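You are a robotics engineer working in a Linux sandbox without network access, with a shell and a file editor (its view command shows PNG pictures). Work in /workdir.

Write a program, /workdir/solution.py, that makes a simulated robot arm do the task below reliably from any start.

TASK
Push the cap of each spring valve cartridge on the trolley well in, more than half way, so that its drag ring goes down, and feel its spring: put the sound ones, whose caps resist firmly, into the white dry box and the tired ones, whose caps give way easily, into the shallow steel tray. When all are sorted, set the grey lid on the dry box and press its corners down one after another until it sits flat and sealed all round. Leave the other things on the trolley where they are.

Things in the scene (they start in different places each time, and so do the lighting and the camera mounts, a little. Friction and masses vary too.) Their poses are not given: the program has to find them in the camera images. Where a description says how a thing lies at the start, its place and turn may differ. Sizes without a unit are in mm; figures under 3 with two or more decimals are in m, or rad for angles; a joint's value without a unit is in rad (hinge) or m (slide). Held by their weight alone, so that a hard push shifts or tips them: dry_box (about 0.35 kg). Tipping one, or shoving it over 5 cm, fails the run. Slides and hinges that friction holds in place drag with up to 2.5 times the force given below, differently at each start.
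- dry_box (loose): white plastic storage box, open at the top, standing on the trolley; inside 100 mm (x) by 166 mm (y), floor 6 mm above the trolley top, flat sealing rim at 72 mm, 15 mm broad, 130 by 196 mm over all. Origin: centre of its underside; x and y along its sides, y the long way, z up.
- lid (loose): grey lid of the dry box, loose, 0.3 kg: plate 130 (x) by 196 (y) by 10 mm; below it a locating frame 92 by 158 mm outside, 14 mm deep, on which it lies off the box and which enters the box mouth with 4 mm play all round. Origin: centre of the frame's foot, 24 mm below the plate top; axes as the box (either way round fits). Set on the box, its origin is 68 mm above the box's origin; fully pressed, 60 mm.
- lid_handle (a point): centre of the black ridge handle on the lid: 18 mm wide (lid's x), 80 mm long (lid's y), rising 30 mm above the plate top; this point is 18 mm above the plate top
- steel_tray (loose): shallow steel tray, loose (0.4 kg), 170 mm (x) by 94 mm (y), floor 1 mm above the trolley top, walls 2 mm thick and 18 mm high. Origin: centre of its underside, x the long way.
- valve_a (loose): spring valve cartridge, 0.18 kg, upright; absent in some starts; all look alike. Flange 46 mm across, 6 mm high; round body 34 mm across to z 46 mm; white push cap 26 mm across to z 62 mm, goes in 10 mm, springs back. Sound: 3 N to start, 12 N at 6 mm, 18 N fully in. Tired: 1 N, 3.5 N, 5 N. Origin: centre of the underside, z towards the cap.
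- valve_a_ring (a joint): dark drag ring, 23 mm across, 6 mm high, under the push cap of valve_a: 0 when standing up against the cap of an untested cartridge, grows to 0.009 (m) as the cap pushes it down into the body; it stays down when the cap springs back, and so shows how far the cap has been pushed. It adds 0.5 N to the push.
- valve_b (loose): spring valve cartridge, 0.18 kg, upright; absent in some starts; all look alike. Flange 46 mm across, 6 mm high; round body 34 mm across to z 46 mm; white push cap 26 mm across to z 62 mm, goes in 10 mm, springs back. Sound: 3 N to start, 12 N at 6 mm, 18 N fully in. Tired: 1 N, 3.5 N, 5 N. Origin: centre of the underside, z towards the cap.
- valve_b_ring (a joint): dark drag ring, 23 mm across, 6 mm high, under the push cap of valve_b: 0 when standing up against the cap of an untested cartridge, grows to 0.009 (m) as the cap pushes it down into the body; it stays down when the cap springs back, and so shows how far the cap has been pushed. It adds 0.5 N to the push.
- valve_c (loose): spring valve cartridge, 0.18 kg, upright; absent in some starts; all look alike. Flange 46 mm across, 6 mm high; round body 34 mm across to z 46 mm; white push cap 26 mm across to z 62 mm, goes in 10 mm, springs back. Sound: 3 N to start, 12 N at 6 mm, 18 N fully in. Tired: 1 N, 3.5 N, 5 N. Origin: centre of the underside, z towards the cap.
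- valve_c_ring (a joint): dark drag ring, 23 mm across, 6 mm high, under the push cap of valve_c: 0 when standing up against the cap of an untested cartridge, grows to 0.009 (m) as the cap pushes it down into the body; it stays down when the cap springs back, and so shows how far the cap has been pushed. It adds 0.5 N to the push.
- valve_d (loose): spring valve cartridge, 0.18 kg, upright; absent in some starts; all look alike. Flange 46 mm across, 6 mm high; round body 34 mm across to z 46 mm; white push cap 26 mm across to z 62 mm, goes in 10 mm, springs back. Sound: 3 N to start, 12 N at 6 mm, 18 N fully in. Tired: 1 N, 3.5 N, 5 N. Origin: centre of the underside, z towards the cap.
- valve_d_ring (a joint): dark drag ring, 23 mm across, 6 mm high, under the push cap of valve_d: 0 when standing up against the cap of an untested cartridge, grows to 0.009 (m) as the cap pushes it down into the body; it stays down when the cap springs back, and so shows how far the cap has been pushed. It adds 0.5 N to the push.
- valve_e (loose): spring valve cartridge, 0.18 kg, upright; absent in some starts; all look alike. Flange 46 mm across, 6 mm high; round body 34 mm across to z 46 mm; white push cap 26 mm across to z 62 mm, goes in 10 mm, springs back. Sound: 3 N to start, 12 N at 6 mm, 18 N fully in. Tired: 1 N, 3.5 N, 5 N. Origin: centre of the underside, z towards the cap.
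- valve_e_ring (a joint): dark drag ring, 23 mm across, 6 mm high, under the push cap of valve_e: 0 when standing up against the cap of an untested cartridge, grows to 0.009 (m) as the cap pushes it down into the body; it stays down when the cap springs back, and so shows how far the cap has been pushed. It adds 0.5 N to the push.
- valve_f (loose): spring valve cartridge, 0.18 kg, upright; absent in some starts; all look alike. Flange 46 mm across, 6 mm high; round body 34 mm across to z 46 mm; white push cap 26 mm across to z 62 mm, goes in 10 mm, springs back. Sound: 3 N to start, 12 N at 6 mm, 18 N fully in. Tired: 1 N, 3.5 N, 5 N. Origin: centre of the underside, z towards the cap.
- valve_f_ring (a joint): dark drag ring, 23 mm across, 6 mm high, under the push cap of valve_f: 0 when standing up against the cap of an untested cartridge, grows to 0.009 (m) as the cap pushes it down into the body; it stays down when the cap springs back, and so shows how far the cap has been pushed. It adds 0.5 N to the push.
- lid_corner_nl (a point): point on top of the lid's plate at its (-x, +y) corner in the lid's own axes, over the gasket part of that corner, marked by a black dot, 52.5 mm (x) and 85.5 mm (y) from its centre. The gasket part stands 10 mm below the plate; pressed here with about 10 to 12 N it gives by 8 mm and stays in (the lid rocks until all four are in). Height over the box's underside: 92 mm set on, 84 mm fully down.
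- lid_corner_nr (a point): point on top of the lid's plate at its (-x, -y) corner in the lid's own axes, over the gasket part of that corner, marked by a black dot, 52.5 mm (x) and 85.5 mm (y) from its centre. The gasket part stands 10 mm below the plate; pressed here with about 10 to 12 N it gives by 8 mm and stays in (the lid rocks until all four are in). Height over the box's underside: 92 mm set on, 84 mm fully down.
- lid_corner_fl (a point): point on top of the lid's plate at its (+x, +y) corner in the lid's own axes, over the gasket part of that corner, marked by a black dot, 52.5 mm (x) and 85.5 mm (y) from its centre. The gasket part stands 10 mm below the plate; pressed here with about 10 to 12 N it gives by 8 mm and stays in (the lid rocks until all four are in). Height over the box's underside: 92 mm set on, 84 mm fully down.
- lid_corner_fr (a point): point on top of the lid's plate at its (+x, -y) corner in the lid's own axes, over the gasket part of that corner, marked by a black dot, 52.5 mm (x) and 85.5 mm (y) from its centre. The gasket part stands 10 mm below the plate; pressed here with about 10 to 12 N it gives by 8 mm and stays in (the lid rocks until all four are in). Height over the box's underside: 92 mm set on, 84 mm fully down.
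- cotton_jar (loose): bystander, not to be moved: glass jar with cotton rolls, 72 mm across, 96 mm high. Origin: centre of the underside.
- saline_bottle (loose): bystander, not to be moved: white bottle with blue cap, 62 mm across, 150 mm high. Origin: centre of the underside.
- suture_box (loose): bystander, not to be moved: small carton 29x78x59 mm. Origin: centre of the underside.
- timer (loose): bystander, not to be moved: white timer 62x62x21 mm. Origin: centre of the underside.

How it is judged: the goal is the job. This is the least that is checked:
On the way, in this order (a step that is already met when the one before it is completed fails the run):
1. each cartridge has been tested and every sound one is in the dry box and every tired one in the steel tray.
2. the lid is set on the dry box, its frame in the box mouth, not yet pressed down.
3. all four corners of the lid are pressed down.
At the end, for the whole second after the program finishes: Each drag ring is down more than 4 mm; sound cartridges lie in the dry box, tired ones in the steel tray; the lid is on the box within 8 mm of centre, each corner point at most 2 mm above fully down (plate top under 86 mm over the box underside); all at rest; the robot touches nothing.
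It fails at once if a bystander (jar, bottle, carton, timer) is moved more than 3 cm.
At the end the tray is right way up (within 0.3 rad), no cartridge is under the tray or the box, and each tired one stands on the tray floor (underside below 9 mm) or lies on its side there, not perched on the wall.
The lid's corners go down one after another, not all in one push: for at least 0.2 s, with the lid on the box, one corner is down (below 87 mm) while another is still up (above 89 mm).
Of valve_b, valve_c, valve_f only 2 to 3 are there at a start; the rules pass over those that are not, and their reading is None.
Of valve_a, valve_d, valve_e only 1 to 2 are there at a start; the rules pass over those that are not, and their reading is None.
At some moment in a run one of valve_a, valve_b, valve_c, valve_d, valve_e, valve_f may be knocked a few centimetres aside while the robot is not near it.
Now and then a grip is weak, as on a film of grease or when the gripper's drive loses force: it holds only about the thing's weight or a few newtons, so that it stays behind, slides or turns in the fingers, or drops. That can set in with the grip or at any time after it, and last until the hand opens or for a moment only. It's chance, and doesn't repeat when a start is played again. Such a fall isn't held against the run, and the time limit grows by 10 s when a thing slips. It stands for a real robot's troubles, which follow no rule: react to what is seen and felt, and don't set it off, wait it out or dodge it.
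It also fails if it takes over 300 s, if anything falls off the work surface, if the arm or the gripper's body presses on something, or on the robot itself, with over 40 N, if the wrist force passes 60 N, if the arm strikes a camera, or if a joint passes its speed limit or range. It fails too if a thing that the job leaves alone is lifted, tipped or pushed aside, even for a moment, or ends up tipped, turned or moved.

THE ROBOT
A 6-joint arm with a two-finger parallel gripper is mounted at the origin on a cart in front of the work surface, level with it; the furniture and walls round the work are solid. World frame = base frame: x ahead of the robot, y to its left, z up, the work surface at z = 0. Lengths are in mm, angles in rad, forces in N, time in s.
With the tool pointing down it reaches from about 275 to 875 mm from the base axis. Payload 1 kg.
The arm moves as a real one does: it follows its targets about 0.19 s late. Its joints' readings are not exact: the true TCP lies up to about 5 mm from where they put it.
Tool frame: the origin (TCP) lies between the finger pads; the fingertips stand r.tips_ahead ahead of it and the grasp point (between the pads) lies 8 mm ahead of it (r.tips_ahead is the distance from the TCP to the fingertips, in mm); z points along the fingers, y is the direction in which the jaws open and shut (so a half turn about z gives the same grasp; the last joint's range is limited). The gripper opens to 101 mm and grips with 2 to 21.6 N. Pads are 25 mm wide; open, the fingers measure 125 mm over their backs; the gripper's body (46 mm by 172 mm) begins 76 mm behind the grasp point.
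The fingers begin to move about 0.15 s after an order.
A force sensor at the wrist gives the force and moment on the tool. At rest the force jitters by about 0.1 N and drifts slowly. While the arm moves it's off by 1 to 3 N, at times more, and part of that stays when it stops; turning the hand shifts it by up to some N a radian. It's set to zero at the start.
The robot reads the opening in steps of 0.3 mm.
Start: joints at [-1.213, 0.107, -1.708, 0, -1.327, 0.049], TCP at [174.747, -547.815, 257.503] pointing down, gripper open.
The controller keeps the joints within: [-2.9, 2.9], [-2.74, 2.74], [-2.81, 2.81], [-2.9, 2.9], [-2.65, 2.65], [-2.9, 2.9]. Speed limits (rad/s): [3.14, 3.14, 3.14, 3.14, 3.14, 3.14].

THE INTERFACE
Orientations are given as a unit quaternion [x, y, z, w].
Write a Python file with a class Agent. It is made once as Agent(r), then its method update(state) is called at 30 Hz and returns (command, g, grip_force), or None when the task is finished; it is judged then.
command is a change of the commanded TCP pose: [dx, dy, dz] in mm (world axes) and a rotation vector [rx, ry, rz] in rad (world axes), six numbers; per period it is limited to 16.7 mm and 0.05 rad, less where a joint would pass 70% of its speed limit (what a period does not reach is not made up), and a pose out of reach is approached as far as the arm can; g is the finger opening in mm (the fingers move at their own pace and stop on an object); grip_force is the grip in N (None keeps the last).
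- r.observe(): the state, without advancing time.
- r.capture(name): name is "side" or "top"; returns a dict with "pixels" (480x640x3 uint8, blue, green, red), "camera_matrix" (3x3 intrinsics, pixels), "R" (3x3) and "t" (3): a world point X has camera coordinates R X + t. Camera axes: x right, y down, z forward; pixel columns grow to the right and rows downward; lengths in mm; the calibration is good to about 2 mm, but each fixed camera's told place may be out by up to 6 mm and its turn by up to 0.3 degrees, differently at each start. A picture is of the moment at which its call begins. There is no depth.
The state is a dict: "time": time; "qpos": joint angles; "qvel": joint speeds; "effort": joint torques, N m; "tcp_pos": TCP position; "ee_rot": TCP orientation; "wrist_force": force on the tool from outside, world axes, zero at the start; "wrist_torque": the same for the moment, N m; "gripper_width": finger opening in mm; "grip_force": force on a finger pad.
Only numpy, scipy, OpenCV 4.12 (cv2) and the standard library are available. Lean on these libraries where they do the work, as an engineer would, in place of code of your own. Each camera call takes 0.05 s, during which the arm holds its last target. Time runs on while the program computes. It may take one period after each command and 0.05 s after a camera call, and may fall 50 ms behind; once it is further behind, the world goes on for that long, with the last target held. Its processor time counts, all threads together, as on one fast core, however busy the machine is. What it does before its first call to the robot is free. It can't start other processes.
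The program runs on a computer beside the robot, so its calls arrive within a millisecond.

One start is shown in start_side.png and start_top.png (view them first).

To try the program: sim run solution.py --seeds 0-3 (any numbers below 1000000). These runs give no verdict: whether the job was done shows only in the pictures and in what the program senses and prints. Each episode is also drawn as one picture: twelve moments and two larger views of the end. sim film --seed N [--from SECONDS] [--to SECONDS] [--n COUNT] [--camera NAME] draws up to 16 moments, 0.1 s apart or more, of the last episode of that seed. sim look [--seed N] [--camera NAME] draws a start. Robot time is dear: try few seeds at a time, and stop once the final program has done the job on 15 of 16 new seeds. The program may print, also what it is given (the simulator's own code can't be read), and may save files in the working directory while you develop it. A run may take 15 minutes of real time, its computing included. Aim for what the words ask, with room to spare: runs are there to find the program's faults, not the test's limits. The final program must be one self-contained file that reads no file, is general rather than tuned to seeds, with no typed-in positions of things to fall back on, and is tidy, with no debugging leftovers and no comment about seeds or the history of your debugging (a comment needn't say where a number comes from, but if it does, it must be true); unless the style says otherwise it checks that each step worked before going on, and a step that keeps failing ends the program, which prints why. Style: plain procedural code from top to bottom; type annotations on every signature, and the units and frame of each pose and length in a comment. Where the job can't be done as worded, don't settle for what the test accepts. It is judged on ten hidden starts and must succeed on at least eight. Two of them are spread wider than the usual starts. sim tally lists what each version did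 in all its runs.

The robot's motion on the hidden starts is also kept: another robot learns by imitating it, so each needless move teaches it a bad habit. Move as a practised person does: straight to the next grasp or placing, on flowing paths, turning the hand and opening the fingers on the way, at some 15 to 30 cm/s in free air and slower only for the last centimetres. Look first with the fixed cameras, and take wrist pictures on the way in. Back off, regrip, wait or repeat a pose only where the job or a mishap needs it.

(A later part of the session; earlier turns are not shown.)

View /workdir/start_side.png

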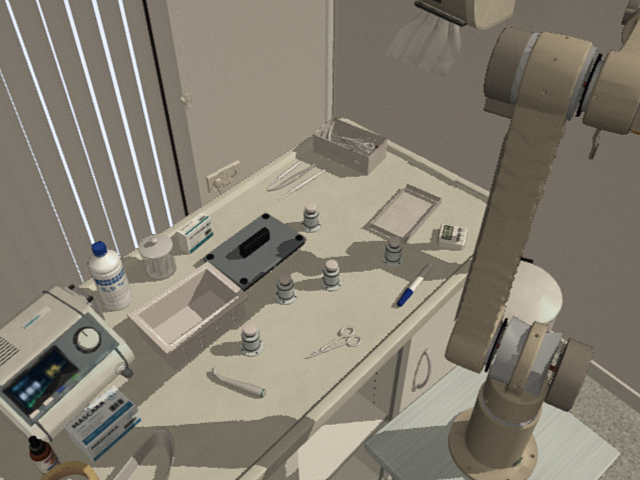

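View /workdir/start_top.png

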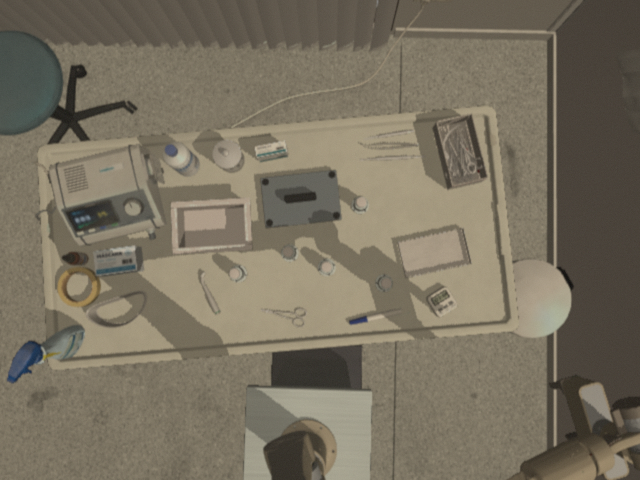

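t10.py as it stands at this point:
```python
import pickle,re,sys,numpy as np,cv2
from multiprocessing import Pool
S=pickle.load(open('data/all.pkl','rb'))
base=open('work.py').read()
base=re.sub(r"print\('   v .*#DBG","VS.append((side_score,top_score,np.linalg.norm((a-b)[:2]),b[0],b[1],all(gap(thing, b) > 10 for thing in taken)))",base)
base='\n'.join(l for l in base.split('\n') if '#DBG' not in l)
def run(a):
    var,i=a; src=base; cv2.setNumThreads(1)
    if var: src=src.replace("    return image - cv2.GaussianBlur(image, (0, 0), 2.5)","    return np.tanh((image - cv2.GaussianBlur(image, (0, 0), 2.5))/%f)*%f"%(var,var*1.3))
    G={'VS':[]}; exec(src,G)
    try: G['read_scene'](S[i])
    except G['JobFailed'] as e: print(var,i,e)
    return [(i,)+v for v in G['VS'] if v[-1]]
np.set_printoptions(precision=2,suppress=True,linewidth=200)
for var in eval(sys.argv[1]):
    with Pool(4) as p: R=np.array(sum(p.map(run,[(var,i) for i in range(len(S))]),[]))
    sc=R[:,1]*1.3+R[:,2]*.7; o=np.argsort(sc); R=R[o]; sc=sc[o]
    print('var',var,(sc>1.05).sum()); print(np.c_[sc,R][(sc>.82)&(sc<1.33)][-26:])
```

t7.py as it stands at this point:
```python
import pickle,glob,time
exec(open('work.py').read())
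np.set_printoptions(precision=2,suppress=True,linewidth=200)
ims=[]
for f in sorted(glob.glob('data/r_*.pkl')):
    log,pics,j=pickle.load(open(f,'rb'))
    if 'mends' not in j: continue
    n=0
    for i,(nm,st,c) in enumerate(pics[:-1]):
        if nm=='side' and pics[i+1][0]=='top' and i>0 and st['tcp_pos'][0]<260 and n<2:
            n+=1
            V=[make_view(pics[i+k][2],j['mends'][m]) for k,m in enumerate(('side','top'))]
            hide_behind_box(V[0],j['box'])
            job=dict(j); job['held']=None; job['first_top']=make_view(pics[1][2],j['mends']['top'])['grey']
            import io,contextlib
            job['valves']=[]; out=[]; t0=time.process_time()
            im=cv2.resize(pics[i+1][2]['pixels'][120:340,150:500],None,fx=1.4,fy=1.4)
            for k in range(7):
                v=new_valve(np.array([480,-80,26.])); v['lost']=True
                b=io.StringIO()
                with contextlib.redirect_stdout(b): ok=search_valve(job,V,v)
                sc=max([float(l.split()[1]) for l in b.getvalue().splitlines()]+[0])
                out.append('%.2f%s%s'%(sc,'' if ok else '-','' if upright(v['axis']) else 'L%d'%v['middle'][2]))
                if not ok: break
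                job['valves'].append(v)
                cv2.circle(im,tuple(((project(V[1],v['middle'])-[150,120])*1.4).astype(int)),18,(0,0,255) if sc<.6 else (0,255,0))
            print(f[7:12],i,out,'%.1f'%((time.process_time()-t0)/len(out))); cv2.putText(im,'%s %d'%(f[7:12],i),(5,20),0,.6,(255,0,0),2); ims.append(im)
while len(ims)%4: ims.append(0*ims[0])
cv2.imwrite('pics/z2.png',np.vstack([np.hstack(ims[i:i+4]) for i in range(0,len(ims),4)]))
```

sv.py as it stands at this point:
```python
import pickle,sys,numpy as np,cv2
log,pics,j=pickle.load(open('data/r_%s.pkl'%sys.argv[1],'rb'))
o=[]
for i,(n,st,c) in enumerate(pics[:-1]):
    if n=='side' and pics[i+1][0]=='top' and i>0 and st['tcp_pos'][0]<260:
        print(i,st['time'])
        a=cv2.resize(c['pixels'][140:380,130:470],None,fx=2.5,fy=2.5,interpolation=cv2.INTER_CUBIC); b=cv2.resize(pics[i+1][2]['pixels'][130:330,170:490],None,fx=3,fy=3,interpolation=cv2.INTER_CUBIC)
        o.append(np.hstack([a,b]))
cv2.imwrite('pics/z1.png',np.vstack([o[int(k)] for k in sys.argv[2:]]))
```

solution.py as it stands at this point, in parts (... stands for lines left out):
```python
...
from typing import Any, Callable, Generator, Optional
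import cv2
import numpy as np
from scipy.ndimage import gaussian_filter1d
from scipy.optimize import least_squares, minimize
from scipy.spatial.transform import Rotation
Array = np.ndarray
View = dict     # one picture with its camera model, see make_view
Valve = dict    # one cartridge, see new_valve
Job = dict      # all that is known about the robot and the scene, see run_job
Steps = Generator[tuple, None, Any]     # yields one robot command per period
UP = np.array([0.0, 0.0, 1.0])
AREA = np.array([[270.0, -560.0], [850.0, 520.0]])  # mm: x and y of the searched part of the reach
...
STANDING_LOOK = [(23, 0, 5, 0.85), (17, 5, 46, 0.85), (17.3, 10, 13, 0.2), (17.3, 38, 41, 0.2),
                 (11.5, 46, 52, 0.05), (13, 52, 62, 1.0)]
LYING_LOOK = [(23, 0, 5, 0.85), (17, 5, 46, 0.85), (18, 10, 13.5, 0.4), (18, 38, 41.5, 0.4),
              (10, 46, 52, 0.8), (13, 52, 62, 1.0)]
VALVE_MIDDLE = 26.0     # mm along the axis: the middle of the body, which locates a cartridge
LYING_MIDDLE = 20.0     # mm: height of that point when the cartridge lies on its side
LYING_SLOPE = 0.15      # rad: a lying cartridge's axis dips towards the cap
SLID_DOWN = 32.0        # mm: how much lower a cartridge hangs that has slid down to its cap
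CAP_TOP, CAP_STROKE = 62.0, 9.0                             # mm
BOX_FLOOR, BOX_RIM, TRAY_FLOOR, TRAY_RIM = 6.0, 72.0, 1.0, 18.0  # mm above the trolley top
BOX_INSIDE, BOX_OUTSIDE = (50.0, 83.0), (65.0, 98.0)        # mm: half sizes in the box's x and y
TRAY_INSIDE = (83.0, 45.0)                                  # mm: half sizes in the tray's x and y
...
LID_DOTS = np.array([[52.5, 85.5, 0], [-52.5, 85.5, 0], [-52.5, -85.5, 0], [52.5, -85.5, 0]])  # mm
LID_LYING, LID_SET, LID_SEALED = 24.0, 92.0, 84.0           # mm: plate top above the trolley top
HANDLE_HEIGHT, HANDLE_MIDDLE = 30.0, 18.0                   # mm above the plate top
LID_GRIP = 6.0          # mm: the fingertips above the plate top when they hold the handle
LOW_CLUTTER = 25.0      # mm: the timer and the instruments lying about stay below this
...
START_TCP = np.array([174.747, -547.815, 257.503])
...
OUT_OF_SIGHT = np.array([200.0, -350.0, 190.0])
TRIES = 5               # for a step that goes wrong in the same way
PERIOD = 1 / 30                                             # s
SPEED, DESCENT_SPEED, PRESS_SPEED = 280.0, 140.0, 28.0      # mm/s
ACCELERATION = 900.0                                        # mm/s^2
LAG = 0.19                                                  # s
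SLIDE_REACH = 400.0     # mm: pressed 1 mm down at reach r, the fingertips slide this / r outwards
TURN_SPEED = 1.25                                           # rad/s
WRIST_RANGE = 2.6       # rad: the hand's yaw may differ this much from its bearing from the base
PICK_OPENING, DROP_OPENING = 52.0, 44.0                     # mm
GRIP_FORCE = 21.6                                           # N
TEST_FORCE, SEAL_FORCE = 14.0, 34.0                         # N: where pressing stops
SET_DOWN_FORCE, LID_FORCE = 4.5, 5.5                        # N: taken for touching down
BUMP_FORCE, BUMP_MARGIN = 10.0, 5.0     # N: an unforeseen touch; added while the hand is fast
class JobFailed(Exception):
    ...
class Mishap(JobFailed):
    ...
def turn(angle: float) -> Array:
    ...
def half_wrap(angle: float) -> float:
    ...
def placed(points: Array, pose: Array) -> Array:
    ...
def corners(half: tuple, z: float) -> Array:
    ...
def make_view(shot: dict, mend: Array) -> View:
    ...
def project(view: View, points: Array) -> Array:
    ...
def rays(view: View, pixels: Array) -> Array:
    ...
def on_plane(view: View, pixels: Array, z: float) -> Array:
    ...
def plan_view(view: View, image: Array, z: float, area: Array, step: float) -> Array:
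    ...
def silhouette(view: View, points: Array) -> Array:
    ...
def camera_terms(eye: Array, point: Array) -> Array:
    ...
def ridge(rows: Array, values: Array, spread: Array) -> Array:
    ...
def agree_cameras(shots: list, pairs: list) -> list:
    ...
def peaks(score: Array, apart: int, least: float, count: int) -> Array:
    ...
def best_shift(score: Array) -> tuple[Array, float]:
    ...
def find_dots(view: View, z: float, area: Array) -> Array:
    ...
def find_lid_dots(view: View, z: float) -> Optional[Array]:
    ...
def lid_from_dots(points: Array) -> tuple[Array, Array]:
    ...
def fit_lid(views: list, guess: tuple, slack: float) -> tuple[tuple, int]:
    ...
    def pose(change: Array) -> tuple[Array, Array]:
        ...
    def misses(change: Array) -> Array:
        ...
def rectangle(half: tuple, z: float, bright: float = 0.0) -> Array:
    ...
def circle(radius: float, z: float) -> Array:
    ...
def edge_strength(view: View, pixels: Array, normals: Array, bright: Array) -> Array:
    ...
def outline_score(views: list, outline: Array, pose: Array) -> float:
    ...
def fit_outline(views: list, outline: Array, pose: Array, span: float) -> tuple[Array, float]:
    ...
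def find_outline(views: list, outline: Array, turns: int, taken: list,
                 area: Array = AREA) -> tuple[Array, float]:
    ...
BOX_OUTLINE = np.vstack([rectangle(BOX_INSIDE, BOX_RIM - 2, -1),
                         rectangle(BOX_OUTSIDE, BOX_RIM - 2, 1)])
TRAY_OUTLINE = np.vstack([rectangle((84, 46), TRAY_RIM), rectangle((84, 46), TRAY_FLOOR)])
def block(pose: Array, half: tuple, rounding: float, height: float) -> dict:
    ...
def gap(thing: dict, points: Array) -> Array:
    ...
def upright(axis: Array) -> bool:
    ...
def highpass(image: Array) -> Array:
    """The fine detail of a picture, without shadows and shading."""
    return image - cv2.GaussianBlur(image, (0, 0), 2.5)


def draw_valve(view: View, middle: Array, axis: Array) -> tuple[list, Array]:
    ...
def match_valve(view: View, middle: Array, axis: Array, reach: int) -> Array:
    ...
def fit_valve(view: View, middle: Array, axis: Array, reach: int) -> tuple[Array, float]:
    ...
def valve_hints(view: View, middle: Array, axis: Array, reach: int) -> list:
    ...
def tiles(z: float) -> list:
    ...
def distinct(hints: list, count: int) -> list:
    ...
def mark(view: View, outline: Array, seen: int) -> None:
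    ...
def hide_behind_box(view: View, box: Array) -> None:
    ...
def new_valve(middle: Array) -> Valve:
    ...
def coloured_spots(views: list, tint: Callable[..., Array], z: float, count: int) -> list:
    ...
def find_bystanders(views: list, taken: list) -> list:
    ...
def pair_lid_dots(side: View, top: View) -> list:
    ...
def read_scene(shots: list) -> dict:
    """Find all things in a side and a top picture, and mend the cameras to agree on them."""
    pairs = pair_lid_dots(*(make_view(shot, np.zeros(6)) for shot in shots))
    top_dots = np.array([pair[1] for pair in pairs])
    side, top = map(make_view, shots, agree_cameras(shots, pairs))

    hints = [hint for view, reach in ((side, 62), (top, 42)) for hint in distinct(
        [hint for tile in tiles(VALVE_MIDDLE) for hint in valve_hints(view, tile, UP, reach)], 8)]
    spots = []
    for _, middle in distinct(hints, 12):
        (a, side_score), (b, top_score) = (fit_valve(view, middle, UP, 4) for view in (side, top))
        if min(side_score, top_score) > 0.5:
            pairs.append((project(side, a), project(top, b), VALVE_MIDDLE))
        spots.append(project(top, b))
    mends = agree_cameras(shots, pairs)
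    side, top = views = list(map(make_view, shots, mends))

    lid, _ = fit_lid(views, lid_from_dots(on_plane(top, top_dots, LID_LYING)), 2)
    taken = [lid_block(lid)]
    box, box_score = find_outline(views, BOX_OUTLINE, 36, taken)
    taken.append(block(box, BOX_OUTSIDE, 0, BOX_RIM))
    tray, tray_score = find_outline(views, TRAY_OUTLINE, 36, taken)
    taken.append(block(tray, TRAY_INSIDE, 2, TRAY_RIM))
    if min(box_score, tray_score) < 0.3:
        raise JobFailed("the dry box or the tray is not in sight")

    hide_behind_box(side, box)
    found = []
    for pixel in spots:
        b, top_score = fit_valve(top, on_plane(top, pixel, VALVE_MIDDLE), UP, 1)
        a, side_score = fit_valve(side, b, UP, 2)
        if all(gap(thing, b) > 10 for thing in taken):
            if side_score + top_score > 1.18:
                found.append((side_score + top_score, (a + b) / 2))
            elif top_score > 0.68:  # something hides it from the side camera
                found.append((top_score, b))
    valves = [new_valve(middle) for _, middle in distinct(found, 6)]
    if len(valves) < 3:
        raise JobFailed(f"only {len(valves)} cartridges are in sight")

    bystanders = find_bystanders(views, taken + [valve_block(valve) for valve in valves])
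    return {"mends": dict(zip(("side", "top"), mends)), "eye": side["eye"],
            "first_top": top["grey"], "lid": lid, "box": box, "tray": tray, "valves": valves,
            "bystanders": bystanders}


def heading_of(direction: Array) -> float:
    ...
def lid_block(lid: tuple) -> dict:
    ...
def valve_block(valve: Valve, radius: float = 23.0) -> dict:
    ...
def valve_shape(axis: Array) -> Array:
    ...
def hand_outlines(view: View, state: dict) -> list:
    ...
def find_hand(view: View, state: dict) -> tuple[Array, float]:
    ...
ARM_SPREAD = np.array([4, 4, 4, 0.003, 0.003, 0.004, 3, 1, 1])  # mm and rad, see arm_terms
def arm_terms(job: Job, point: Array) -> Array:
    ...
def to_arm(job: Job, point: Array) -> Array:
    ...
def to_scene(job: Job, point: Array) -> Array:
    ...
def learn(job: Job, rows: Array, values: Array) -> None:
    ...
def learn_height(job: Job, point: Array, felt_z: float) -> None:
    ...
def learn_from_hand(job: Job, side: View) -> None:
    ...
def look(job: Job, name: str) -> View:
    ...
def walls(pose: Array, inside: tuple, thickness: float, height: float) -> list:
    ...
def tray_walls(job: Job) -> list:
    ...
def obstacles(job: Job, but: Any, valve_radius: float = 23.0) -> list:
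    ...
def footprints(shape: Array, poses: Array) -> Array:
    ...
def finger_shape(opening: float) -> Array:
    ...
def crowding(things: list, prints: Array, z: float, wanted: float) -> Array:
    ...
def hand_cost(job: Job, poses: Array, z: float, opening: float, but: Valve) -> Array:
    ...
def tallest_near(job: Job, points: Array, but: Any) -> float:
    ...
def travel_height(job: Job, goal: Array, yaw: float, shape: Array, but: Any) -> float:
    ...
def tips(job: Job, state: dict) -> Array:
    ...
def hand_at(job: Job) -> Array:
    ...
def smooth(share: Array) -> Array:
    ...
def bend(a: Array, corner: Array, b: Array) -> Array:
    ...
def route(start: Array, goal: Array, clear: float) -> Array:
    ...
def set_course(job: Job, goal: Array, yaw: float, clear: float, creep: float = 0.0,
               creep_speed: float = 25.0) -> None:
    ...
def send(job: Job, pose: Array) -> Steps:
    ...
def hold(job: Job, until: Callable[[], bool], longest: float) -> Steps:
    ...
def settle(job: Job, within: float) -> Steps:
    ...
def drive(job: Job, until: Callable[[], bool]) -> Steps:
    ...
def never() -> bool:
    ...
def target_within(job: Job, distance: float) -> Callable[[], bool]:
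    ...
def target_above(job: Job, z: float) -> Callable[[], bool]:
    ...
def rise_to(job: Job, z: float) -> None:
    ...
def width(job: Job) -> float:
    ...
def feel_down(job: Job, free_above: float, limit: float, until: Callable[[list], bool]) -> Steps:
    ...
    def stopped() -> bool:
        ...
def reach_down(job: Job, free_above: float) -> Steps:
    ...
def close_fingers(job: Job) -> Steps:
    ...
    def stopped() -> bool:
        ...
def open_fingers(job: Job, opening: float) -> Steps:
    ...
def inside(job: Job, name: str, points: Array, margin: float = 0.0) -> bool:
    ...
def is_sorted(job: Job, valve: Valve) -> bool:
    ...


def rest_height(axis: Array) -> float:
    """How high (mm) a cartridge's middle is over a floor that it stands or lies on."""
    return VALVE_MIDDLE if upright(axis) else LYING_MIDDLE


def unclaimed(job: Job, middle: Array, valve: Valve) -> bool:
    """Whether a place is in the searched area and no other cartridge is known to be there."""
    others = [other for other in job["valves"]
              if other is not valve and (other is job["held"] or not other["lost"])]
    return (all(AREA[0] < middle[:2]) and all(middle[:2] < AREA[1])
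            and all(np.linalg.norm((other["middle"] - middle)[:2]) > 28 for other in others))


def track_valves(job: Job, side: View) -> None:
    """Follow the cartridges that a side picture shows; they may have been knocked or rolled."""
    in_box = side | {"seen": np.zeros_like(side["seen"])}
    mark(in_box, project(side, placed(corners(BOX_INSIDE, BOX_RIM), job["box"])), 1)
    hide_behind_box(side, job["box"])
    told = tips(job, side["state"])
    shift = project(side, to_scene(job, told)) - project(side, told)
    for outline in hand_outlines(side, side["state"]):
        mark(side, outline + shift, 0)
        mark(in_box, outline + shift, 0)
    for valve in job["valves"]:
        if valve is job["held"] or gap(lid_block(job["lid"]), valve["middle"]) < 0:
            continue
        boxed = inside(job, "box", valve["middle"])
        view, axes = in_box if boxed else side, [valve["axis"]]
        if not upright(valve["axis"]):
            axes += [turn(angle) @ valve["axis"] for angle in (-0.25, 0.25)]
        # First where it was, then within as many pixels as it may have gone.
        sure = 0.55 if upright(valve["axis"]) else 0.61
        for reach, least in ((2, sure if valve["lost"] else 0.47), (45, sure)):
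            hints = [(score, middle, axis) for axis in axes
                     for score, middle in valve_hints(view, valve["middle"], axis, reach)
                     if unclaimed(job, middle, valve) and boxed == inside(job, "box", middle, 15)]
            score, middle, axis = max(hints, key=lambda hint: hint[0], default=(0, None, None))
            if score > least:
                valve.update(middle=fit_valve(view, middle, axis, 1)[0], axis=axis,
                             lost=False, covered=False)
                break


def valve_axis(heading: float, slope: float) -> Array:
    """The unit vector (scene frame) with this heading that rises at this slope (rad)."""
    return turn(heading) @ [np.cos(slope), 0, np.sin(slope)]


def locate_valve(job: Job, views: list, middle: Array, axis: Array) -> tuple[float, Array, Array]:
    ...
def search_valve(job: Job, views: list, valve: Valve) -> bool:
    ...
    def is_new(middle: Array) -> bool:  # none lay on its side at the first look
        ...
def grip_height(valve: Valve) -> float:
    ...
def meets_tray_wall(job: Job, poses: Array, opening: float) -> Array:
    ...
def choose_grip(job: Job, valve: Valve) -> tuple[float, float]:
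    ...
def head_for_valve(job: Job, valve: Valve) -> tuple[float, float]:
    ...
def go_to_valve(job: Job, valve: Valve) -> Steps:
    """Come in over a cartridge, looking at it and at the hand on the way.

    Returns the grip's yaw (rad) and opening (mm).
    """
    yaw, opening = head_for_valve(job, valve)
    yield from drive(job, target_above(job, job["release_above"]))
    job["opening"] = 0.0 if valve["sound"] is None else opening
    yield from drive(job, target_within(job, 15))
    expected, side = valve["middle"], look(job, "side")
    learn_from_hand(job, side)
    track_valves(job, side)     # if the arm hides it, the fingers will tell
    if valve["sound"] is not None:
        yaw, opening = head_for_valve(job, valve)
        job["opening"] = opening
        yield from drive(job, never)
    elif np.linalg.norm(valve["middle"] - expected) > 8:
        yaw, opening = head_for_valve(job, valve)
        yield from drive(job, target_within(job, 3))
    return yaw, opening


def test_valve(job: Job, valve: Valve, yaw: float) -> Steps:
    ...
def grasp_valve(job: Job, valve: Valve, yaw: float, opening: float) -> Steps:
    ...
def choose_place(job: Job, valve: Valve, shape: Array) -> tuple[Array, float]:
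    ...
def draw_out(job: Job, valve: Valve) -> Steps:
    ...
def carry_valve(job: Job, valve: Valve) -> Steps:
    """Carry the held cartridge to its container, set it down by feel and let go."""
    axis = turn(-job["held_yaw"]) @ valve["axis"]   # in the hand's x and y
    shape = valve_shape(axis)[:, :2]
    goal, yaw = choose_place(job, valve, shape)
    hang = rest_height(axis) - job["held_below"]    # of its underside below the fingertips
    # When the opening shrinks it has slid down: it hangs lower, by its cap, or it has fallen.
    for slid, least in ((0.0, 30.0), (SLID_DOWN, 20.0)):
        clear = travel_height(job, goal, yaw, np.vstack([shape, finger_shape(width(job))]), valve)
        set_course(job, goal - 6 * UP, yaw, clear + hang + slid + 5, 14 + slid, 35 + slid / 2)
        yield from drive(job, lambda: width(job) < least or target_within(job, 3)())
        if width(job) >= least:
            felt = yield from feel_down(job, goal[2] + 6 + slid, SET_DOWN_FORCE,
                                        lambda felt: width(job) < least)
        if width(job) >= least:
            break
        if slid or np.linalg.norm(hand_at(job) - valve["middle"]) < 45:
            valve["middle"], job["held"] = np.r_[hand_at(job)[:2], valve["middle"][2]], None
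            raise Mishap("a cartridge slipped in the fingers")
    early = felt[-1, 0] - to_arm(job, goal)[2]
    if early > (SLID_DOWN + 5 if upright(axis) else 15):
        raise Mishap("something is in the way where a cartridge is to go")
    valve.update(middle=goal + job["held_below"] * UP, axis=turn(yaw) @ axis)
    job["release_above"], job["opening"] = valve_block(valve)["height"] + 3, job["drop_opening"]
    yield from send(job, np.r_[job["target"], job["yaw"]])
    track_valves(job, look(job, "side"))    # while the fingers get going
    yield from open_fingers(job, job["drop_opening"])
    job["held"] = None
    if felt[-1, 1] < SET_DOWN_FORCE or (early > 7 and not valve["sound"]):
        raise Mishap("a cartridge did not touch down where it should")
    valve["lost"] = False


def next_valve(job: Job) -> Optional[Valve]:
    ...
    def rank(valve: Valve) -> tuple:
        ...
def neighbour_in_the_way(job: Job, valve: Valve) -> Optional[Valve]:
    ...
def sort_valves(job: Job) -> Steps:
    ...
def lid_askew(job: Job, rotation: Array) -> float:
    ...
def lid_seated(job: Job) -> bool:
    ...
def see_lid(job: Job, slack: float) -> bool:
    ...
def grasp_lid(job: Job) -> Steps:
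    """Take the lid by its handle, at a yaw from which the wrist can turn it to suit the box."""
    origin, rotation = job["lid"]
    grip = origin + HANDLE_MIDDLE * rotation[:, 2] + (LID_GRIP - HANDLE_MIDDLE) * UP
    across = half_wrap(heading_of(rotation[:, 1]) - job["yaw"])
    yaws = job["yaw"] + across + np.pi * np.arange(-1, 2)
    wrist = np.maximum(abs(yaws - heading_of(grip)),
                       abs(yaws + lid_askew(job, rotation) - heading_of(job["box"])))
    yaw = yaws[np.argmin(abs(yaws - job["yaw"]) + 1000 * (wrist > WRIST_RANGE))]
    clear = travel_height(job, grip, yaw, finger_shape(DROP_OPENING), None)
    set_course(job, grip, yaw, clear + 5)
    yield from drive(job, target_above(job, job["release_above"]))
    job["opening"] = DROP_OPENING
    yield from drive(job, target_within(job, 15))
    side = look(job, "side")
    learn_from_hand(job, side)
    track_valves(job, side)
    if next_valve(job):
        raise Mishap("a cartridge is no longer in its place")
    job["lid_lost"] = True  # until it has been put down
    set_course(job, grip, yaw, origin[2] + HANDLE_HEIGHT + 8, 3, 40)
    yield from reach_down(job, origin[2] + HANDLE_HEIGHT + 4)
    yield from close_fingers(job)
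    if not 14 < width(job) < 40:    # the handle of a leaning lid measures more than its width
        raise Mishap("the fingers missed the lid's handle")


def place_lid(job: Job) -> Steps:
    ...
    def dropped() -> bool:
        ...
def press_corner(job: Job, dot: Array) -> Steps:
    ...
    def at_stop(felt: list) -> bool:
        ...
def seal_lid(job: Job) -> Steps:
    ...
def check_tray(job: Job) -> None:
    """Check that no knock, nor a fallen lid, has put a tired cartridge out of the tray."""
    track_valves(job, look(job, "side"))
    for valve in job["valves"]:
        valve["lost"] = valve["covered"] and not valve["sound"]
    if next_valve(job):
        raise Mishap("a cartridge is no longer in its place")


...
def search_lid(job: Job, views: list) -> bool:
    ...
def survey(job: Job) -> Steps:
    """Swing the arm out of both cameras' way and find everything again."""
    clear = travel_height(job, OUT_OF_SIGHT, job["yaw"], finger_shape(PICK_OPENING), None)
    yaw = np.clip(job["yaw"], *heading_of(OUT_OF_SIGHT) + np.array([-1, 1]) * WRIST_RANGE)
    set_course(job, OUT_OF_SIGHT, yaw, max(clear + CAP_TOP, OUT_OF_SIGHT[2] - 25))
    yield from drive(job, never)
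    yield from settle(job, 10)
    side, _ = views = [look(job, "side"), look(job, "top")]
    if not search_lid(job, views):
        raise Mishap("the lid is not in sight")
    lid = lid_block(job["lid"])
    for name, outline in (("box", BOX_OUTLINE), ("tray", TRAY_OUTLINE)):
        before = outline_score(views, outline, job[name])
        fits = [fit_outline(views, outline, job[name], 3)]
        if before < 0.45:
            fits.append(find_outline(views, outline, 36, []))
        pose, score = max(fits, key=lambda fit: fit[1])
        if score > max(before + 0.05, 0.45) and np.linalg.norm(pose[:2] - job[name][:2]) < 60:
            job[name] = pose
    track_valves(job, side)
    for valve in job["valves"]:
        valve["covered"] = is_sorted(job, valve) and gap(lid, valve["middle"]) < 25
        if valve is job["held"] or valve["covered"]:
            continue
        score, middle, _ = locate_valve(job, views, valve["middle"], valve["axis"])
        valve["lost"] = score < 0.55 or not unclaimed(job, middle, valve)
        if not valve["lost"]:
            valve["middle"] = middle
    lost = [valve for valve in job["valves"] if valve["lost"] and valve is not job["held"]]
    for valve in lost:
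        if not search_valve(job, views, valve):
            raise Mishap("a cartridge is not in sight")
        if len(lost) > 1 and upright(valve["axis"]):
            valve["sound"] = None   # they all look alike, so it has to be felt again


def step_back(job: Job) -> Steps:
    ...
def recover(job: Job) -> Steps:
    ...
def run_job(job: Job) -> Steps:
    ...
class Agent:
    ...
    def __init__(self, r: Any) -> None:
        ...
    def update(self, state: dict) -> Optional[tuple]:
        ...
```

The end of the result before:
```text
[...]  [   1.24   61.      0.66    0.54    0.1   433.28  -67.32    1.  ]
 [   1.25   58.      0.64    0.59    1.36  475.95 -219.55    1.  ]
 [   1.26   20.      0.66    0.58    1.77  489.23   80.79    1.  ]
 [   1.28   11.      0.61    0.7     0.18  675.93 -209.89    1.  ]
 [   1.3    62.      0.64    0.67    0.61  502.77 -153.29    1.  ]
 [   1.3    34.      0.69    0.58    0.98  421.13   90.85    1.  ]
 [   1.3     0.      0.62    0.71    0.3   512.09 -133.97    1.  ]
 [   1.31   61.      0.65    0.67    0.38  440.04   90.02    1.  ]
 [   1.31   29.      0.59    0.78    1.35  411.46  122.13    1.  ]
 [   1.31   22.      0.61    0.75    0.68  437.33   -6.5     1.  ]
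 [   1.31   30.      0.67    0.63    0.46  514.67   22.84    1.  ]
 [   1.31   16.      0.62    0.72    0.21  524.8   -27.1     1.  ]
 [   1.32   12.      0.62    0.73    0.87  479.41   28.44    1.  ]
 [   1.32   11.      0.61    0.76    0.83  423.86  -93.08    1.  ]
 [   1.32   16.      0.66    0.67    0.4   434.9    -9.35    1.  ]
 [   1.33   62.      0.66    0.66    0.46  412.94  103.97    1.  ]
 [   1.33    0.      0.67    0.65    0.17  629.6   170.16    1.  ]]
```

```bash
cd /workdir && cat > e.py <<'EOF'
exec(open('ed.py').read())
rep('''    """The fine detail of a picture, without shadows and shading."""
    return image - cv2.GaussianBlur(image, (0, 0), 2.5)''','''    """The fine detail of a picture, with strong edges, such as those of shadows, toned down."""
    return 0.2 * np.tanh((image - cv2.GaussianBlur(image, (0, 0), 2.5)) / 0.16)''')
rep('''            if side_score + top_score > 1.18:
                found.append((side_score + top_score, (a + b) / 2))
            elif top_score > 0.68: ''','''            score = 0.65 * side_score + 0.35 * top_score
            if score > 0.475:
                found.append((score, (a + b) / 2))
            elif top_score > 0.64: ''')
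save()
EOF
python3 e.py; cat >> t10.py <<'EOF'
print('false top max',np.sort(R[sc<.95,2])[-6:],'side',np.sort(R[sc<.95,1])[-6:],'true top',np.percentile(R[sc>.95,2],[0,2,10,50]),'true side',np.percentile(R[sc>.95,1],[0,2,10,50]))
EOF
python3 t10.py '[0]'; python3 t7.py; cat > t11.py <<'EOF'
import pickle,glob,time
exec('\n'.join(l for l in open('work.py').read().split('\n') if '#DBG' not in l))
np.set_printoptions(precision=2,suppress=True,linewidth=200)
cv2.setNumThreads(1)
A=[]
for f in sorted(glob.glob('data/r_*.pkl')):
    log,pics,j=pickle.load(open(f,'rb'))
    if 'mends' not in j: continue
    for i,(nm,st,c) in enumerate(pics):
        if nm!='side': continue
        v=make_view(c,j['mends']['side']); hide_behind_box(v,j['box']); t0=time.process_time()
        H=distinct([h for t in tiles(VALVE_MIDDLE) for h in valve_hints(v,t,UP,62)],9); dt=time.process_time()-t0
        for s,m in H:
            if all(AREA[0]<m[:2]) and all(m[:2]<AREA[1]) and .4<s<.66:
                A.append((s,f[7:12],i,m,cv2.getRectSubPix(c['pixels'],(45,45),tuple(project(v,m)))))
print(dt,len(A)); A.sort(key=lambda a:-a[0]); A=A[::max(1,len(A)//160)][:200]
o=[]
for s,f,i,m,p in A:
    p=cv2.resize(p,(90,90)); cv2.putText(p,'%.2f'%s,(1,12),0,.45,(0,0,255)); o.append(p)
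while len(o)%20: o.append(0*p)
cv2.imwrite('pics/z1.png',np.vstack([np.hstack(o[i:i+20]) for i in range(0,len(o),20)]))
EOF
python3 t11.py
```

View /workdir/pics/z1.png

```text
var 0 248
[[   0.83   34.      0.38    0.48   10.49  681.85 -360.45    1.  ]
 [   0.84    1.      0.37    0.5     0.78  684.56 -352.52    1.  ]
 [   1.07   62.      0.58    0.45    2.22  452.69  -10.46    1.  ]
 [   1.28   23.      0.61    0.69    0.6   489.35  -37.56    1.  ]
 [   1.28   20.      0.7     0.53    0.94  386.53  175.66    1.  ]
 [   1.28   61.      0.66    0.61    1.89  563.71 -103.19    1.  ]
 [   1.3    52.      0.69    0.59    0.75  410.81 -124.48    1.  ]
 [   1.31   62.      0.7     0.58    0.72  428.38  -97.99    1.  ]
 [   1.32   61.      0.71    0.58    0.04  433.16  -67.16    1.  ]
 [   1.33    1.      0.73    0.55    1.22  449.41   31.55    1.  ]]
false top max [0.55 0.56 0.56 0.57 0.57 0.57] side [0.39 0.39 0.39 0.39 0.41 0.41] true top [0.45 0.56 0.66 0.75] true side [0.58 0.66 0.7  0.8 ]
11666 4 ['0.75', '0.70', '0.68', '0.62L20', '0.41-'] 0.7
11700 11 ['0.68', '0.62', '0.46-'] 0.7
11d74 4 ['0.83', '0.82L20', '0.82', '0.31-'] 0.5
1cc24 11 ['0.75', '0.72', '0.75', '0.41-'] 0.6
1cc24 16 ['0.75', '0.62', '0.45-'] 0.9
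2cc97 4 ['0.76L20', '0.75', '0.69', '0.33-'] 0.3
2f76a 8 ['0.77L20', '0.73', '0.67', '0.45-'] 0.5
37dd2 15 ['0.76', '0.74', '0.66', '0.51-'] 0.7
6f6fd 12 ['0.75', '0.70', '0.82L26', '0.73', '0.63', '0.42-'] 0.5
765c2 4 ['0.73', '0.71', '0.69', '0.69', '0.42-'] 0.3
765c2 10 ['0.74', '0.70', '0.69', '0.67', '0.40-'] 0.4
88e88 4 ['0.81L20', '0.80', '0.78', '0.78', '0.30-'] 0.3
88e88 23 ['0.73', '0.76', '0.68', '0.41-'] 0.6
f3c48 4 ['0.81', '0.80L20', '0.75', '0.39-'] 0.4
f3c48 21 ['0.84L26', '0.64', '0.50-'] 0.8
f49bd 12 ['0.81', '0.75', '0.75', '0.73', '0.71', '0.55-'] 0.4
f49bd 21 ['0.75', '0.80', '0.76', '0.71', '0.44-'] 0.6
fb703 8 ['0.81', '0.86L26', '0.80', '0.77', '0.75', '0.52-'] 0.4
s117b 4 ['0.75', '0.70', '0.67', '0.62L20', '0.39-'] 0.7
s117b 7 ['0.75', '0.71', '0.69', '0.63L20', '0.38-'] 0.6
0.04070887099999965 1593
```

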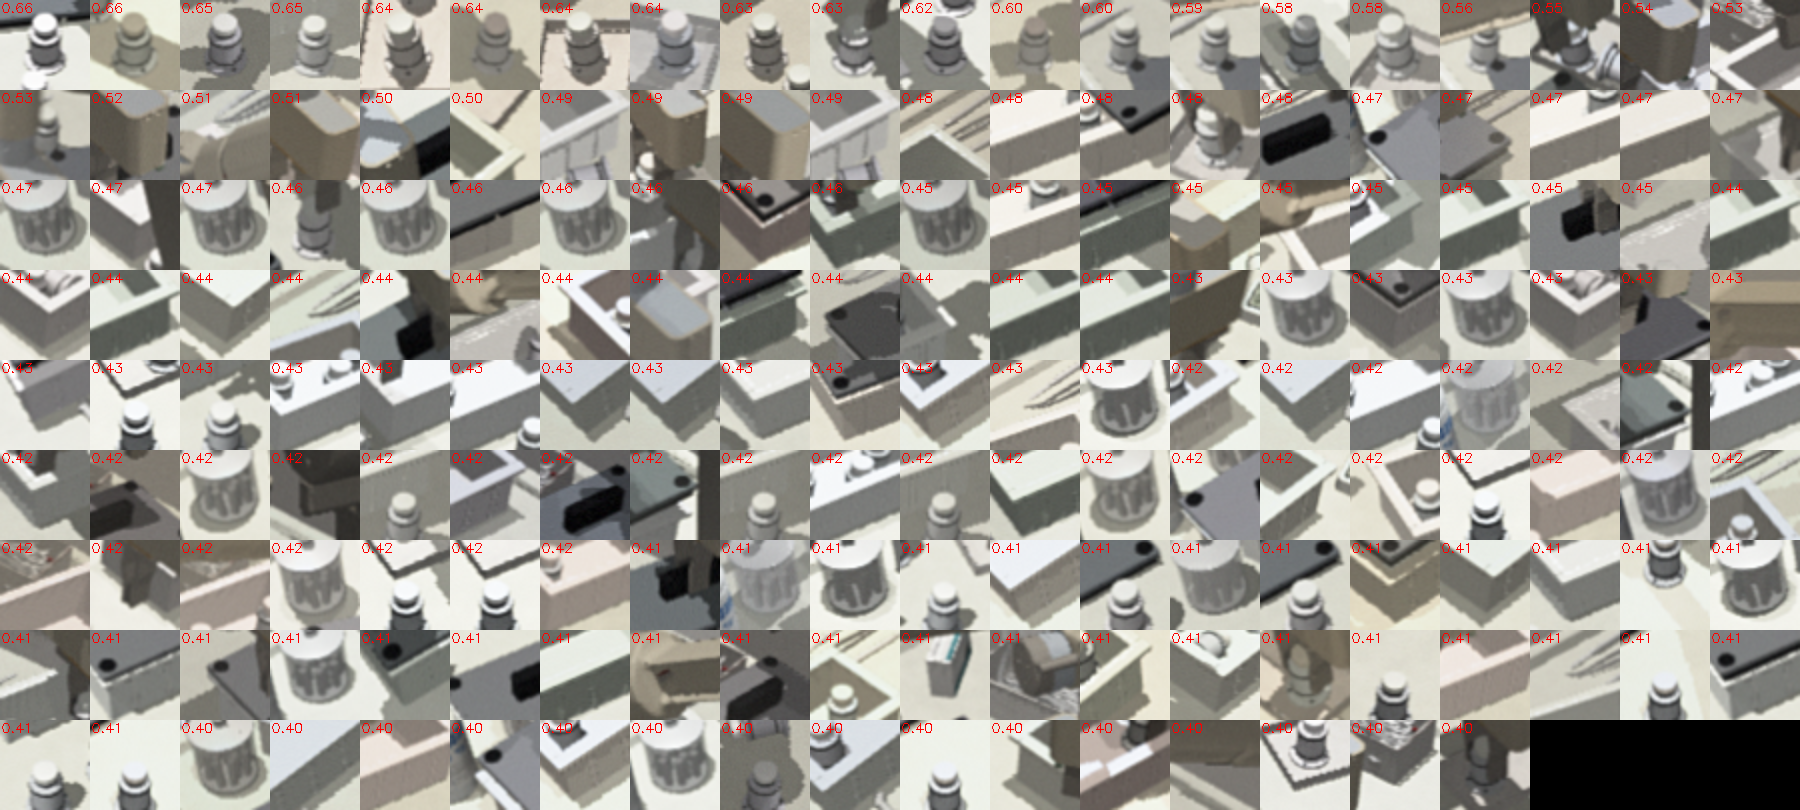

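```bash
cd /workdir && sed -i 's/\.4<s<\.66/.52<s<.645/; s/A=A\[::max(1,len(A)\/\/160)\]\[:200\]/A=A[:240]/' t11.py && python3 t11.py
```

View /workdir/pics/z1.png

```text
0.037536118999998536 158
```

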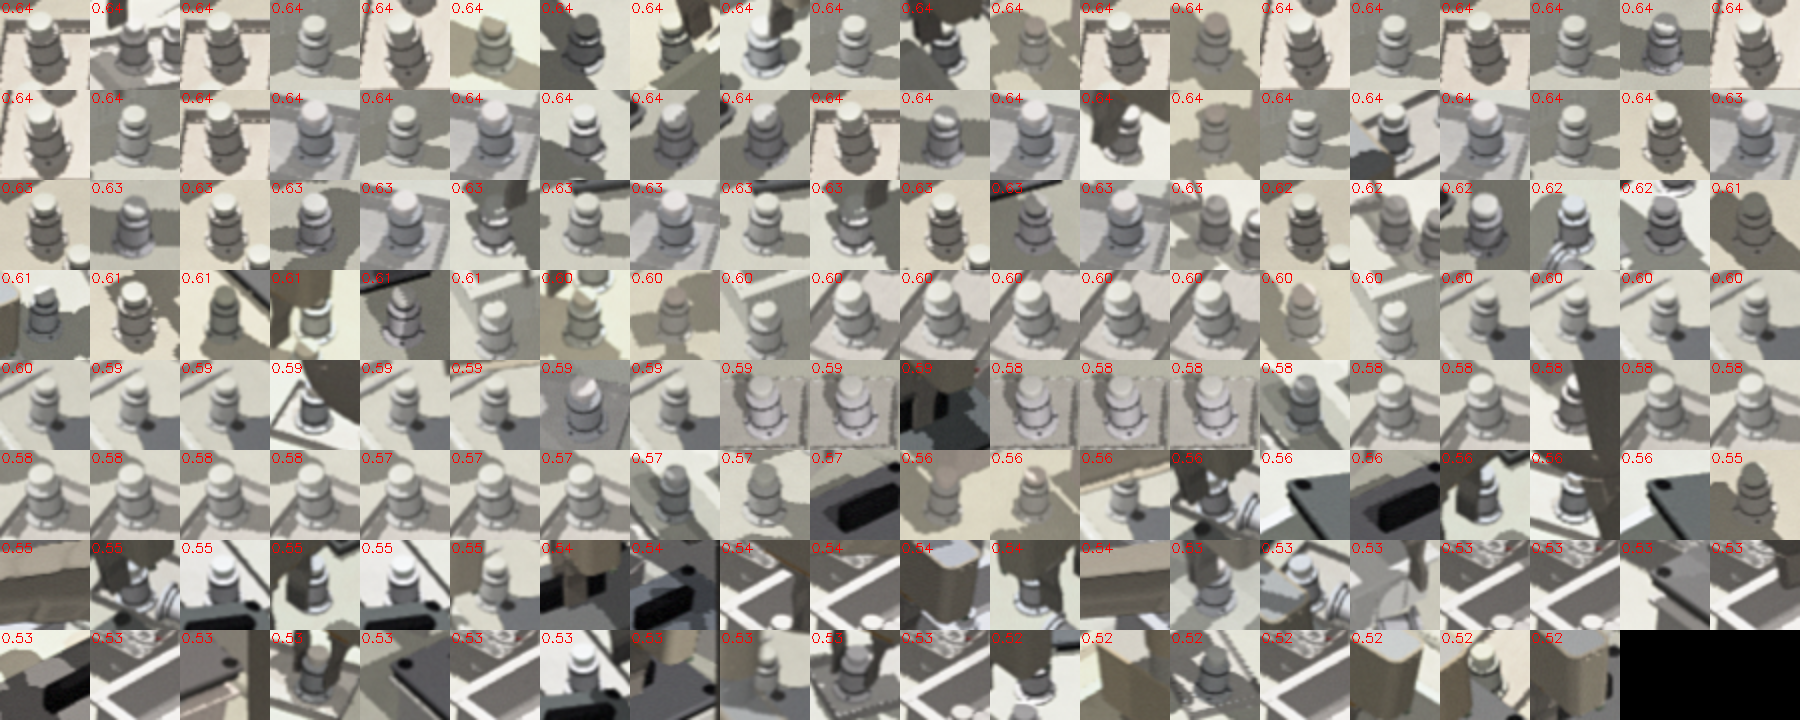

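```bash
cd /workdir && cat > e.py <<'EOF'
exec(open('ed.py').read())
rep('''        sure = 0.55 if upright(valve["axis"]) else 0.61
        for reach, least in ((2, sure if valve["lost"] else 0.47), (45, sure)):''','''        sure = 0.57 if upright(valve["axis"]) else 0.6
        for reach, least in ((2, sure - (0.07 if valve["lost"] else 0.11)), (45, sure)):''')
rep('valve["lost"] = score < 0.55 or','valve["lost"] = score < 0.52 or')
rep('''def valve_axis(''','''def find_overlooked(job: Job, side: View) -> None:
    """Once all known cartridges are tested, add any other that a tracked side picture shows."""
    if any(valve["sound"] is None for valve in job["valves"]):
        return
    hints = [hint for tile in tiles(VALVE_MIDDLE) for hint in valve_hints(side, tile, UP, 62)]
    for score, middle in distinct(hints, 6):
        if (score > 0.63 and unclaimed(job, middle, None) and not inside(job, "tray", middle)
                and all(gap(thing, middle) > 10 for thing in obstacles(job, None))):
            print('   OVERLOOKED',score,middle)#DBG
            job["valves"].append(new_valve(fit_valve(side, middle, UP, 1)[0]))


def valve_axis(''')
rep('middle: Array, valve: Valve) -> bool:','middle: Array, valve: Optional[Valve]) -> bool:')
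rep('''    track_valves(job, look(job, "side"))    # while the fingers get going
''','''    side = look(job, "side")    # while the fingers get going
    track_valves(job, side)
    find_overlooked(job, side)
''')
rep('''    track_valves(job, side)
    if next_valve(job):
        raise Mishap("a cartridge is no longer in its place")''','''    track_valves(job, side)
    find_overlooked(job, side)
    if next_valve(job):
        raise Mishap("a cartridge is not in its place")''')
rep('a cartridge is no longer in its place','a cartridge is not in its place')
rep('''    if felt[-1, 1] < SET_DOWN_FORCE or (early > 7 and not valve["sound"]):
        raise Mishap("a cartridge did not touch down where it should")
''','''    # In a weak grip it stands on the floor unfelt, while the fingers slide on down its body.
    if early > 7 and not valve["sound"]:
        raise Mishap("a cartridge touched down above the tray's floor")
''')
save()
EOF
python3 e.py; sed -n '/^def carry_valve/,/^def next_valve/p' work.py
sed 's/G\[.Agent.\](s.r); s.log=\[\]/G["Agent"](s.r); s.log=[]; rs=G["read_scene"]; G["read_scene"]=lambda x:(lambda d:d|{"valves":d["valves"][:3]})(rs(x))/' dev.py > devmiss.py; sim run devmiss.py --seeds 205 | grep -v -e felt -e ' hand \[' -e learn
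```

```text
def carry_valve(job: Job, valve: Valve) -> Steps:
    """Carry the held cartridge to its container, set it down by feel and let go."""
    axis = turn(-job["held_yaw"]) @ valve["axis"]   # in the hand's x and y
    shape = valve_shape(axis)[:, :2]
    goal, yaw = choose_place(job, valve, shape)
    hang = rest_height(axis) - job["held_below"]    # of its underside below the fingertips
    # When the opening shrinks it has slid down: it hangs lower, by its cap, or it has fallen.
    for slid, least in ((0.0, 30.0), (SLID_DOWN, 20.0)):
        clear = travel_height(job, goal, yaw, np.vstack([shape, finger_shape(width(job))]), valve)
        set_course(job, goal - 6 * UP, yaw, clear + hang + slid + 5, 14 + slid, 35 + slid / 2)
        yield from drive(job, lambda: width(job) < least or target_within(job, 3)())
        if width(job) >= least:
            felt = yield from feel_down(job, goal[2] + 6 + slid, SET_DOWN_FORCE,
                                        lambda felt: width(job) < least)
        if width(job) >= least:
            break
        print('   SLIP %.2f'%job['state']['time'],hand_at(job),width(job),job['state']['grip_force'])#DBG
        if slid or np.linalg.norm(hand_at(job) - valve["middle"]) < 45:
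            valve["middle"], job["held"] = np.r_[hand_at(job)[:2], valve["middle"][2]], None
            raise Mishap("a cartridge slipped in the fingers")
    early = felt[-1, 0] - to_arm(job, goal)[2]
    print('      early %.1f'%early)#DBG
    if early > (SLID_DOWN + 5 if upright(axis) else 15):
        raise Mishap("something is in the way where a cartridge is to go")
    valve.update(middle=goal + job["held_below"] * UP, axis=turn(yaw) @ axis)
    job["release_above"], job["opening"] = valve_block(valve)["height"] + 3, job["drop_opening"]
    yield from send(job, np.r_[job["target"], job["yaw"]])
    side = look(job, "side")    # while the fingers get going
    track_valves(job, side)
    find_overlooked(job, side)
    yield from open_fingers(job, job["drop_opening"])
    job["held"] = None
    # In a weak grip it stands on the floor unfelt, while the fingers slide on down its body.
    if early > 7 and not valve["sound"]:
        raise Mishap("a cartridge touched down above the tray's floor")
    valve["lost"] = False


def next_valve(job: Job) -> Optional[Valve]:
seed 205: ran (44.51 s, 0.84 s of it while the program computed)
  peaks (forces smoothed over 0.04 s; joint_speed as a share of its limit): {'wrist_N': 19.0, 'joint_speed': 0.52}
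  printed:
    box 0.5425698844311095 tray 0.4994446646729723
       v 0.74 0.73 [-0.18 -0.32]
       v 0.72 0.69 [-0.39 -0.21]
       v 0.70 0.58 [0.28 0.67]
       v 0.58 0.45 [ 0.11 -2.22]
       v 0.09 0.53 [ 1.54 -8.69]
       v 0.18 0.46 [-4.45  4.99]
       v 0.15 0.51 [-3.01  4.47]
       TEST True 10.9 7.8 6.8
          closed 5.72 33.528000000000006 21.600261926651
          place [ -0. -53.] -0.05 0.00 cost -2.3
          early 0.6
          track 8.9 45 [ 513.6  -240.29   32.  ] True 0.39 [ 481.65 -344.23   32.  ] 
       TEST True 11.5 7.9 7.2
          closed 11.62 33.528000000000006 21.59875988960266
          place [ 0. 53.] 0.00 0.00 cost -1.9
          early 1.0
          track 16.5 45 [ 503.83 -345.84   32.  ] True 0.57 [ 521.03 -353.35   32.  ] MOVED
       TEST False 5.1 4.0 9.0
          closed 19.19 33.528000000000006 21.596201062202454
          place [-42.  -0.] 0.00 -1.01 cost -1.6
          early 2.2
          track 20.9 45 [ 503.83 -345.84   32.  ] True 0.57 [ 521.03 -353.35   32.  ] MOVED
       OVERLOOKED 0.63667345 [450.9  -10.63  26.  ]
       TEST False 5.0 4.3 9.0
          closed 24.93 33.528000000000006 21.601359844207764
          place [42.  0.] 0.00 -1.01 cost -1.2
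          early 2.3
          track 27.7 45 [ 514.05 -239.4    32.  ] True 0.48 [ 484.07 -335.39   32.  ] 
          track 27.7 45 [ 521.05 -354.19   32.  ] True 0.48 [ 482.02 -334.21   32.  ] 
          closed 30.52 18.034 21.586410999298096
       HELD 6 [ 0.2  0.5 -7.4] [0.7 0. ] -0.001
       LID 6 [-1.  0.] -0.001 [92.2 91.9 91.8 92. ]
       CORNER 1.7 17.3
       CORNER 0.7 15.5
       CORNER 1.1 17.6
       CORNER 0.6 16.2
       LID 5 [-1.5  1.1] -0.009 [84.4 84.2 83.9 84.1]
    Done: the cartridges are sorted and the lid is sealed.
    LOG 51c65
seed 205 drawn, picture: /workdir/pics/film_112_205.png
1 run
```

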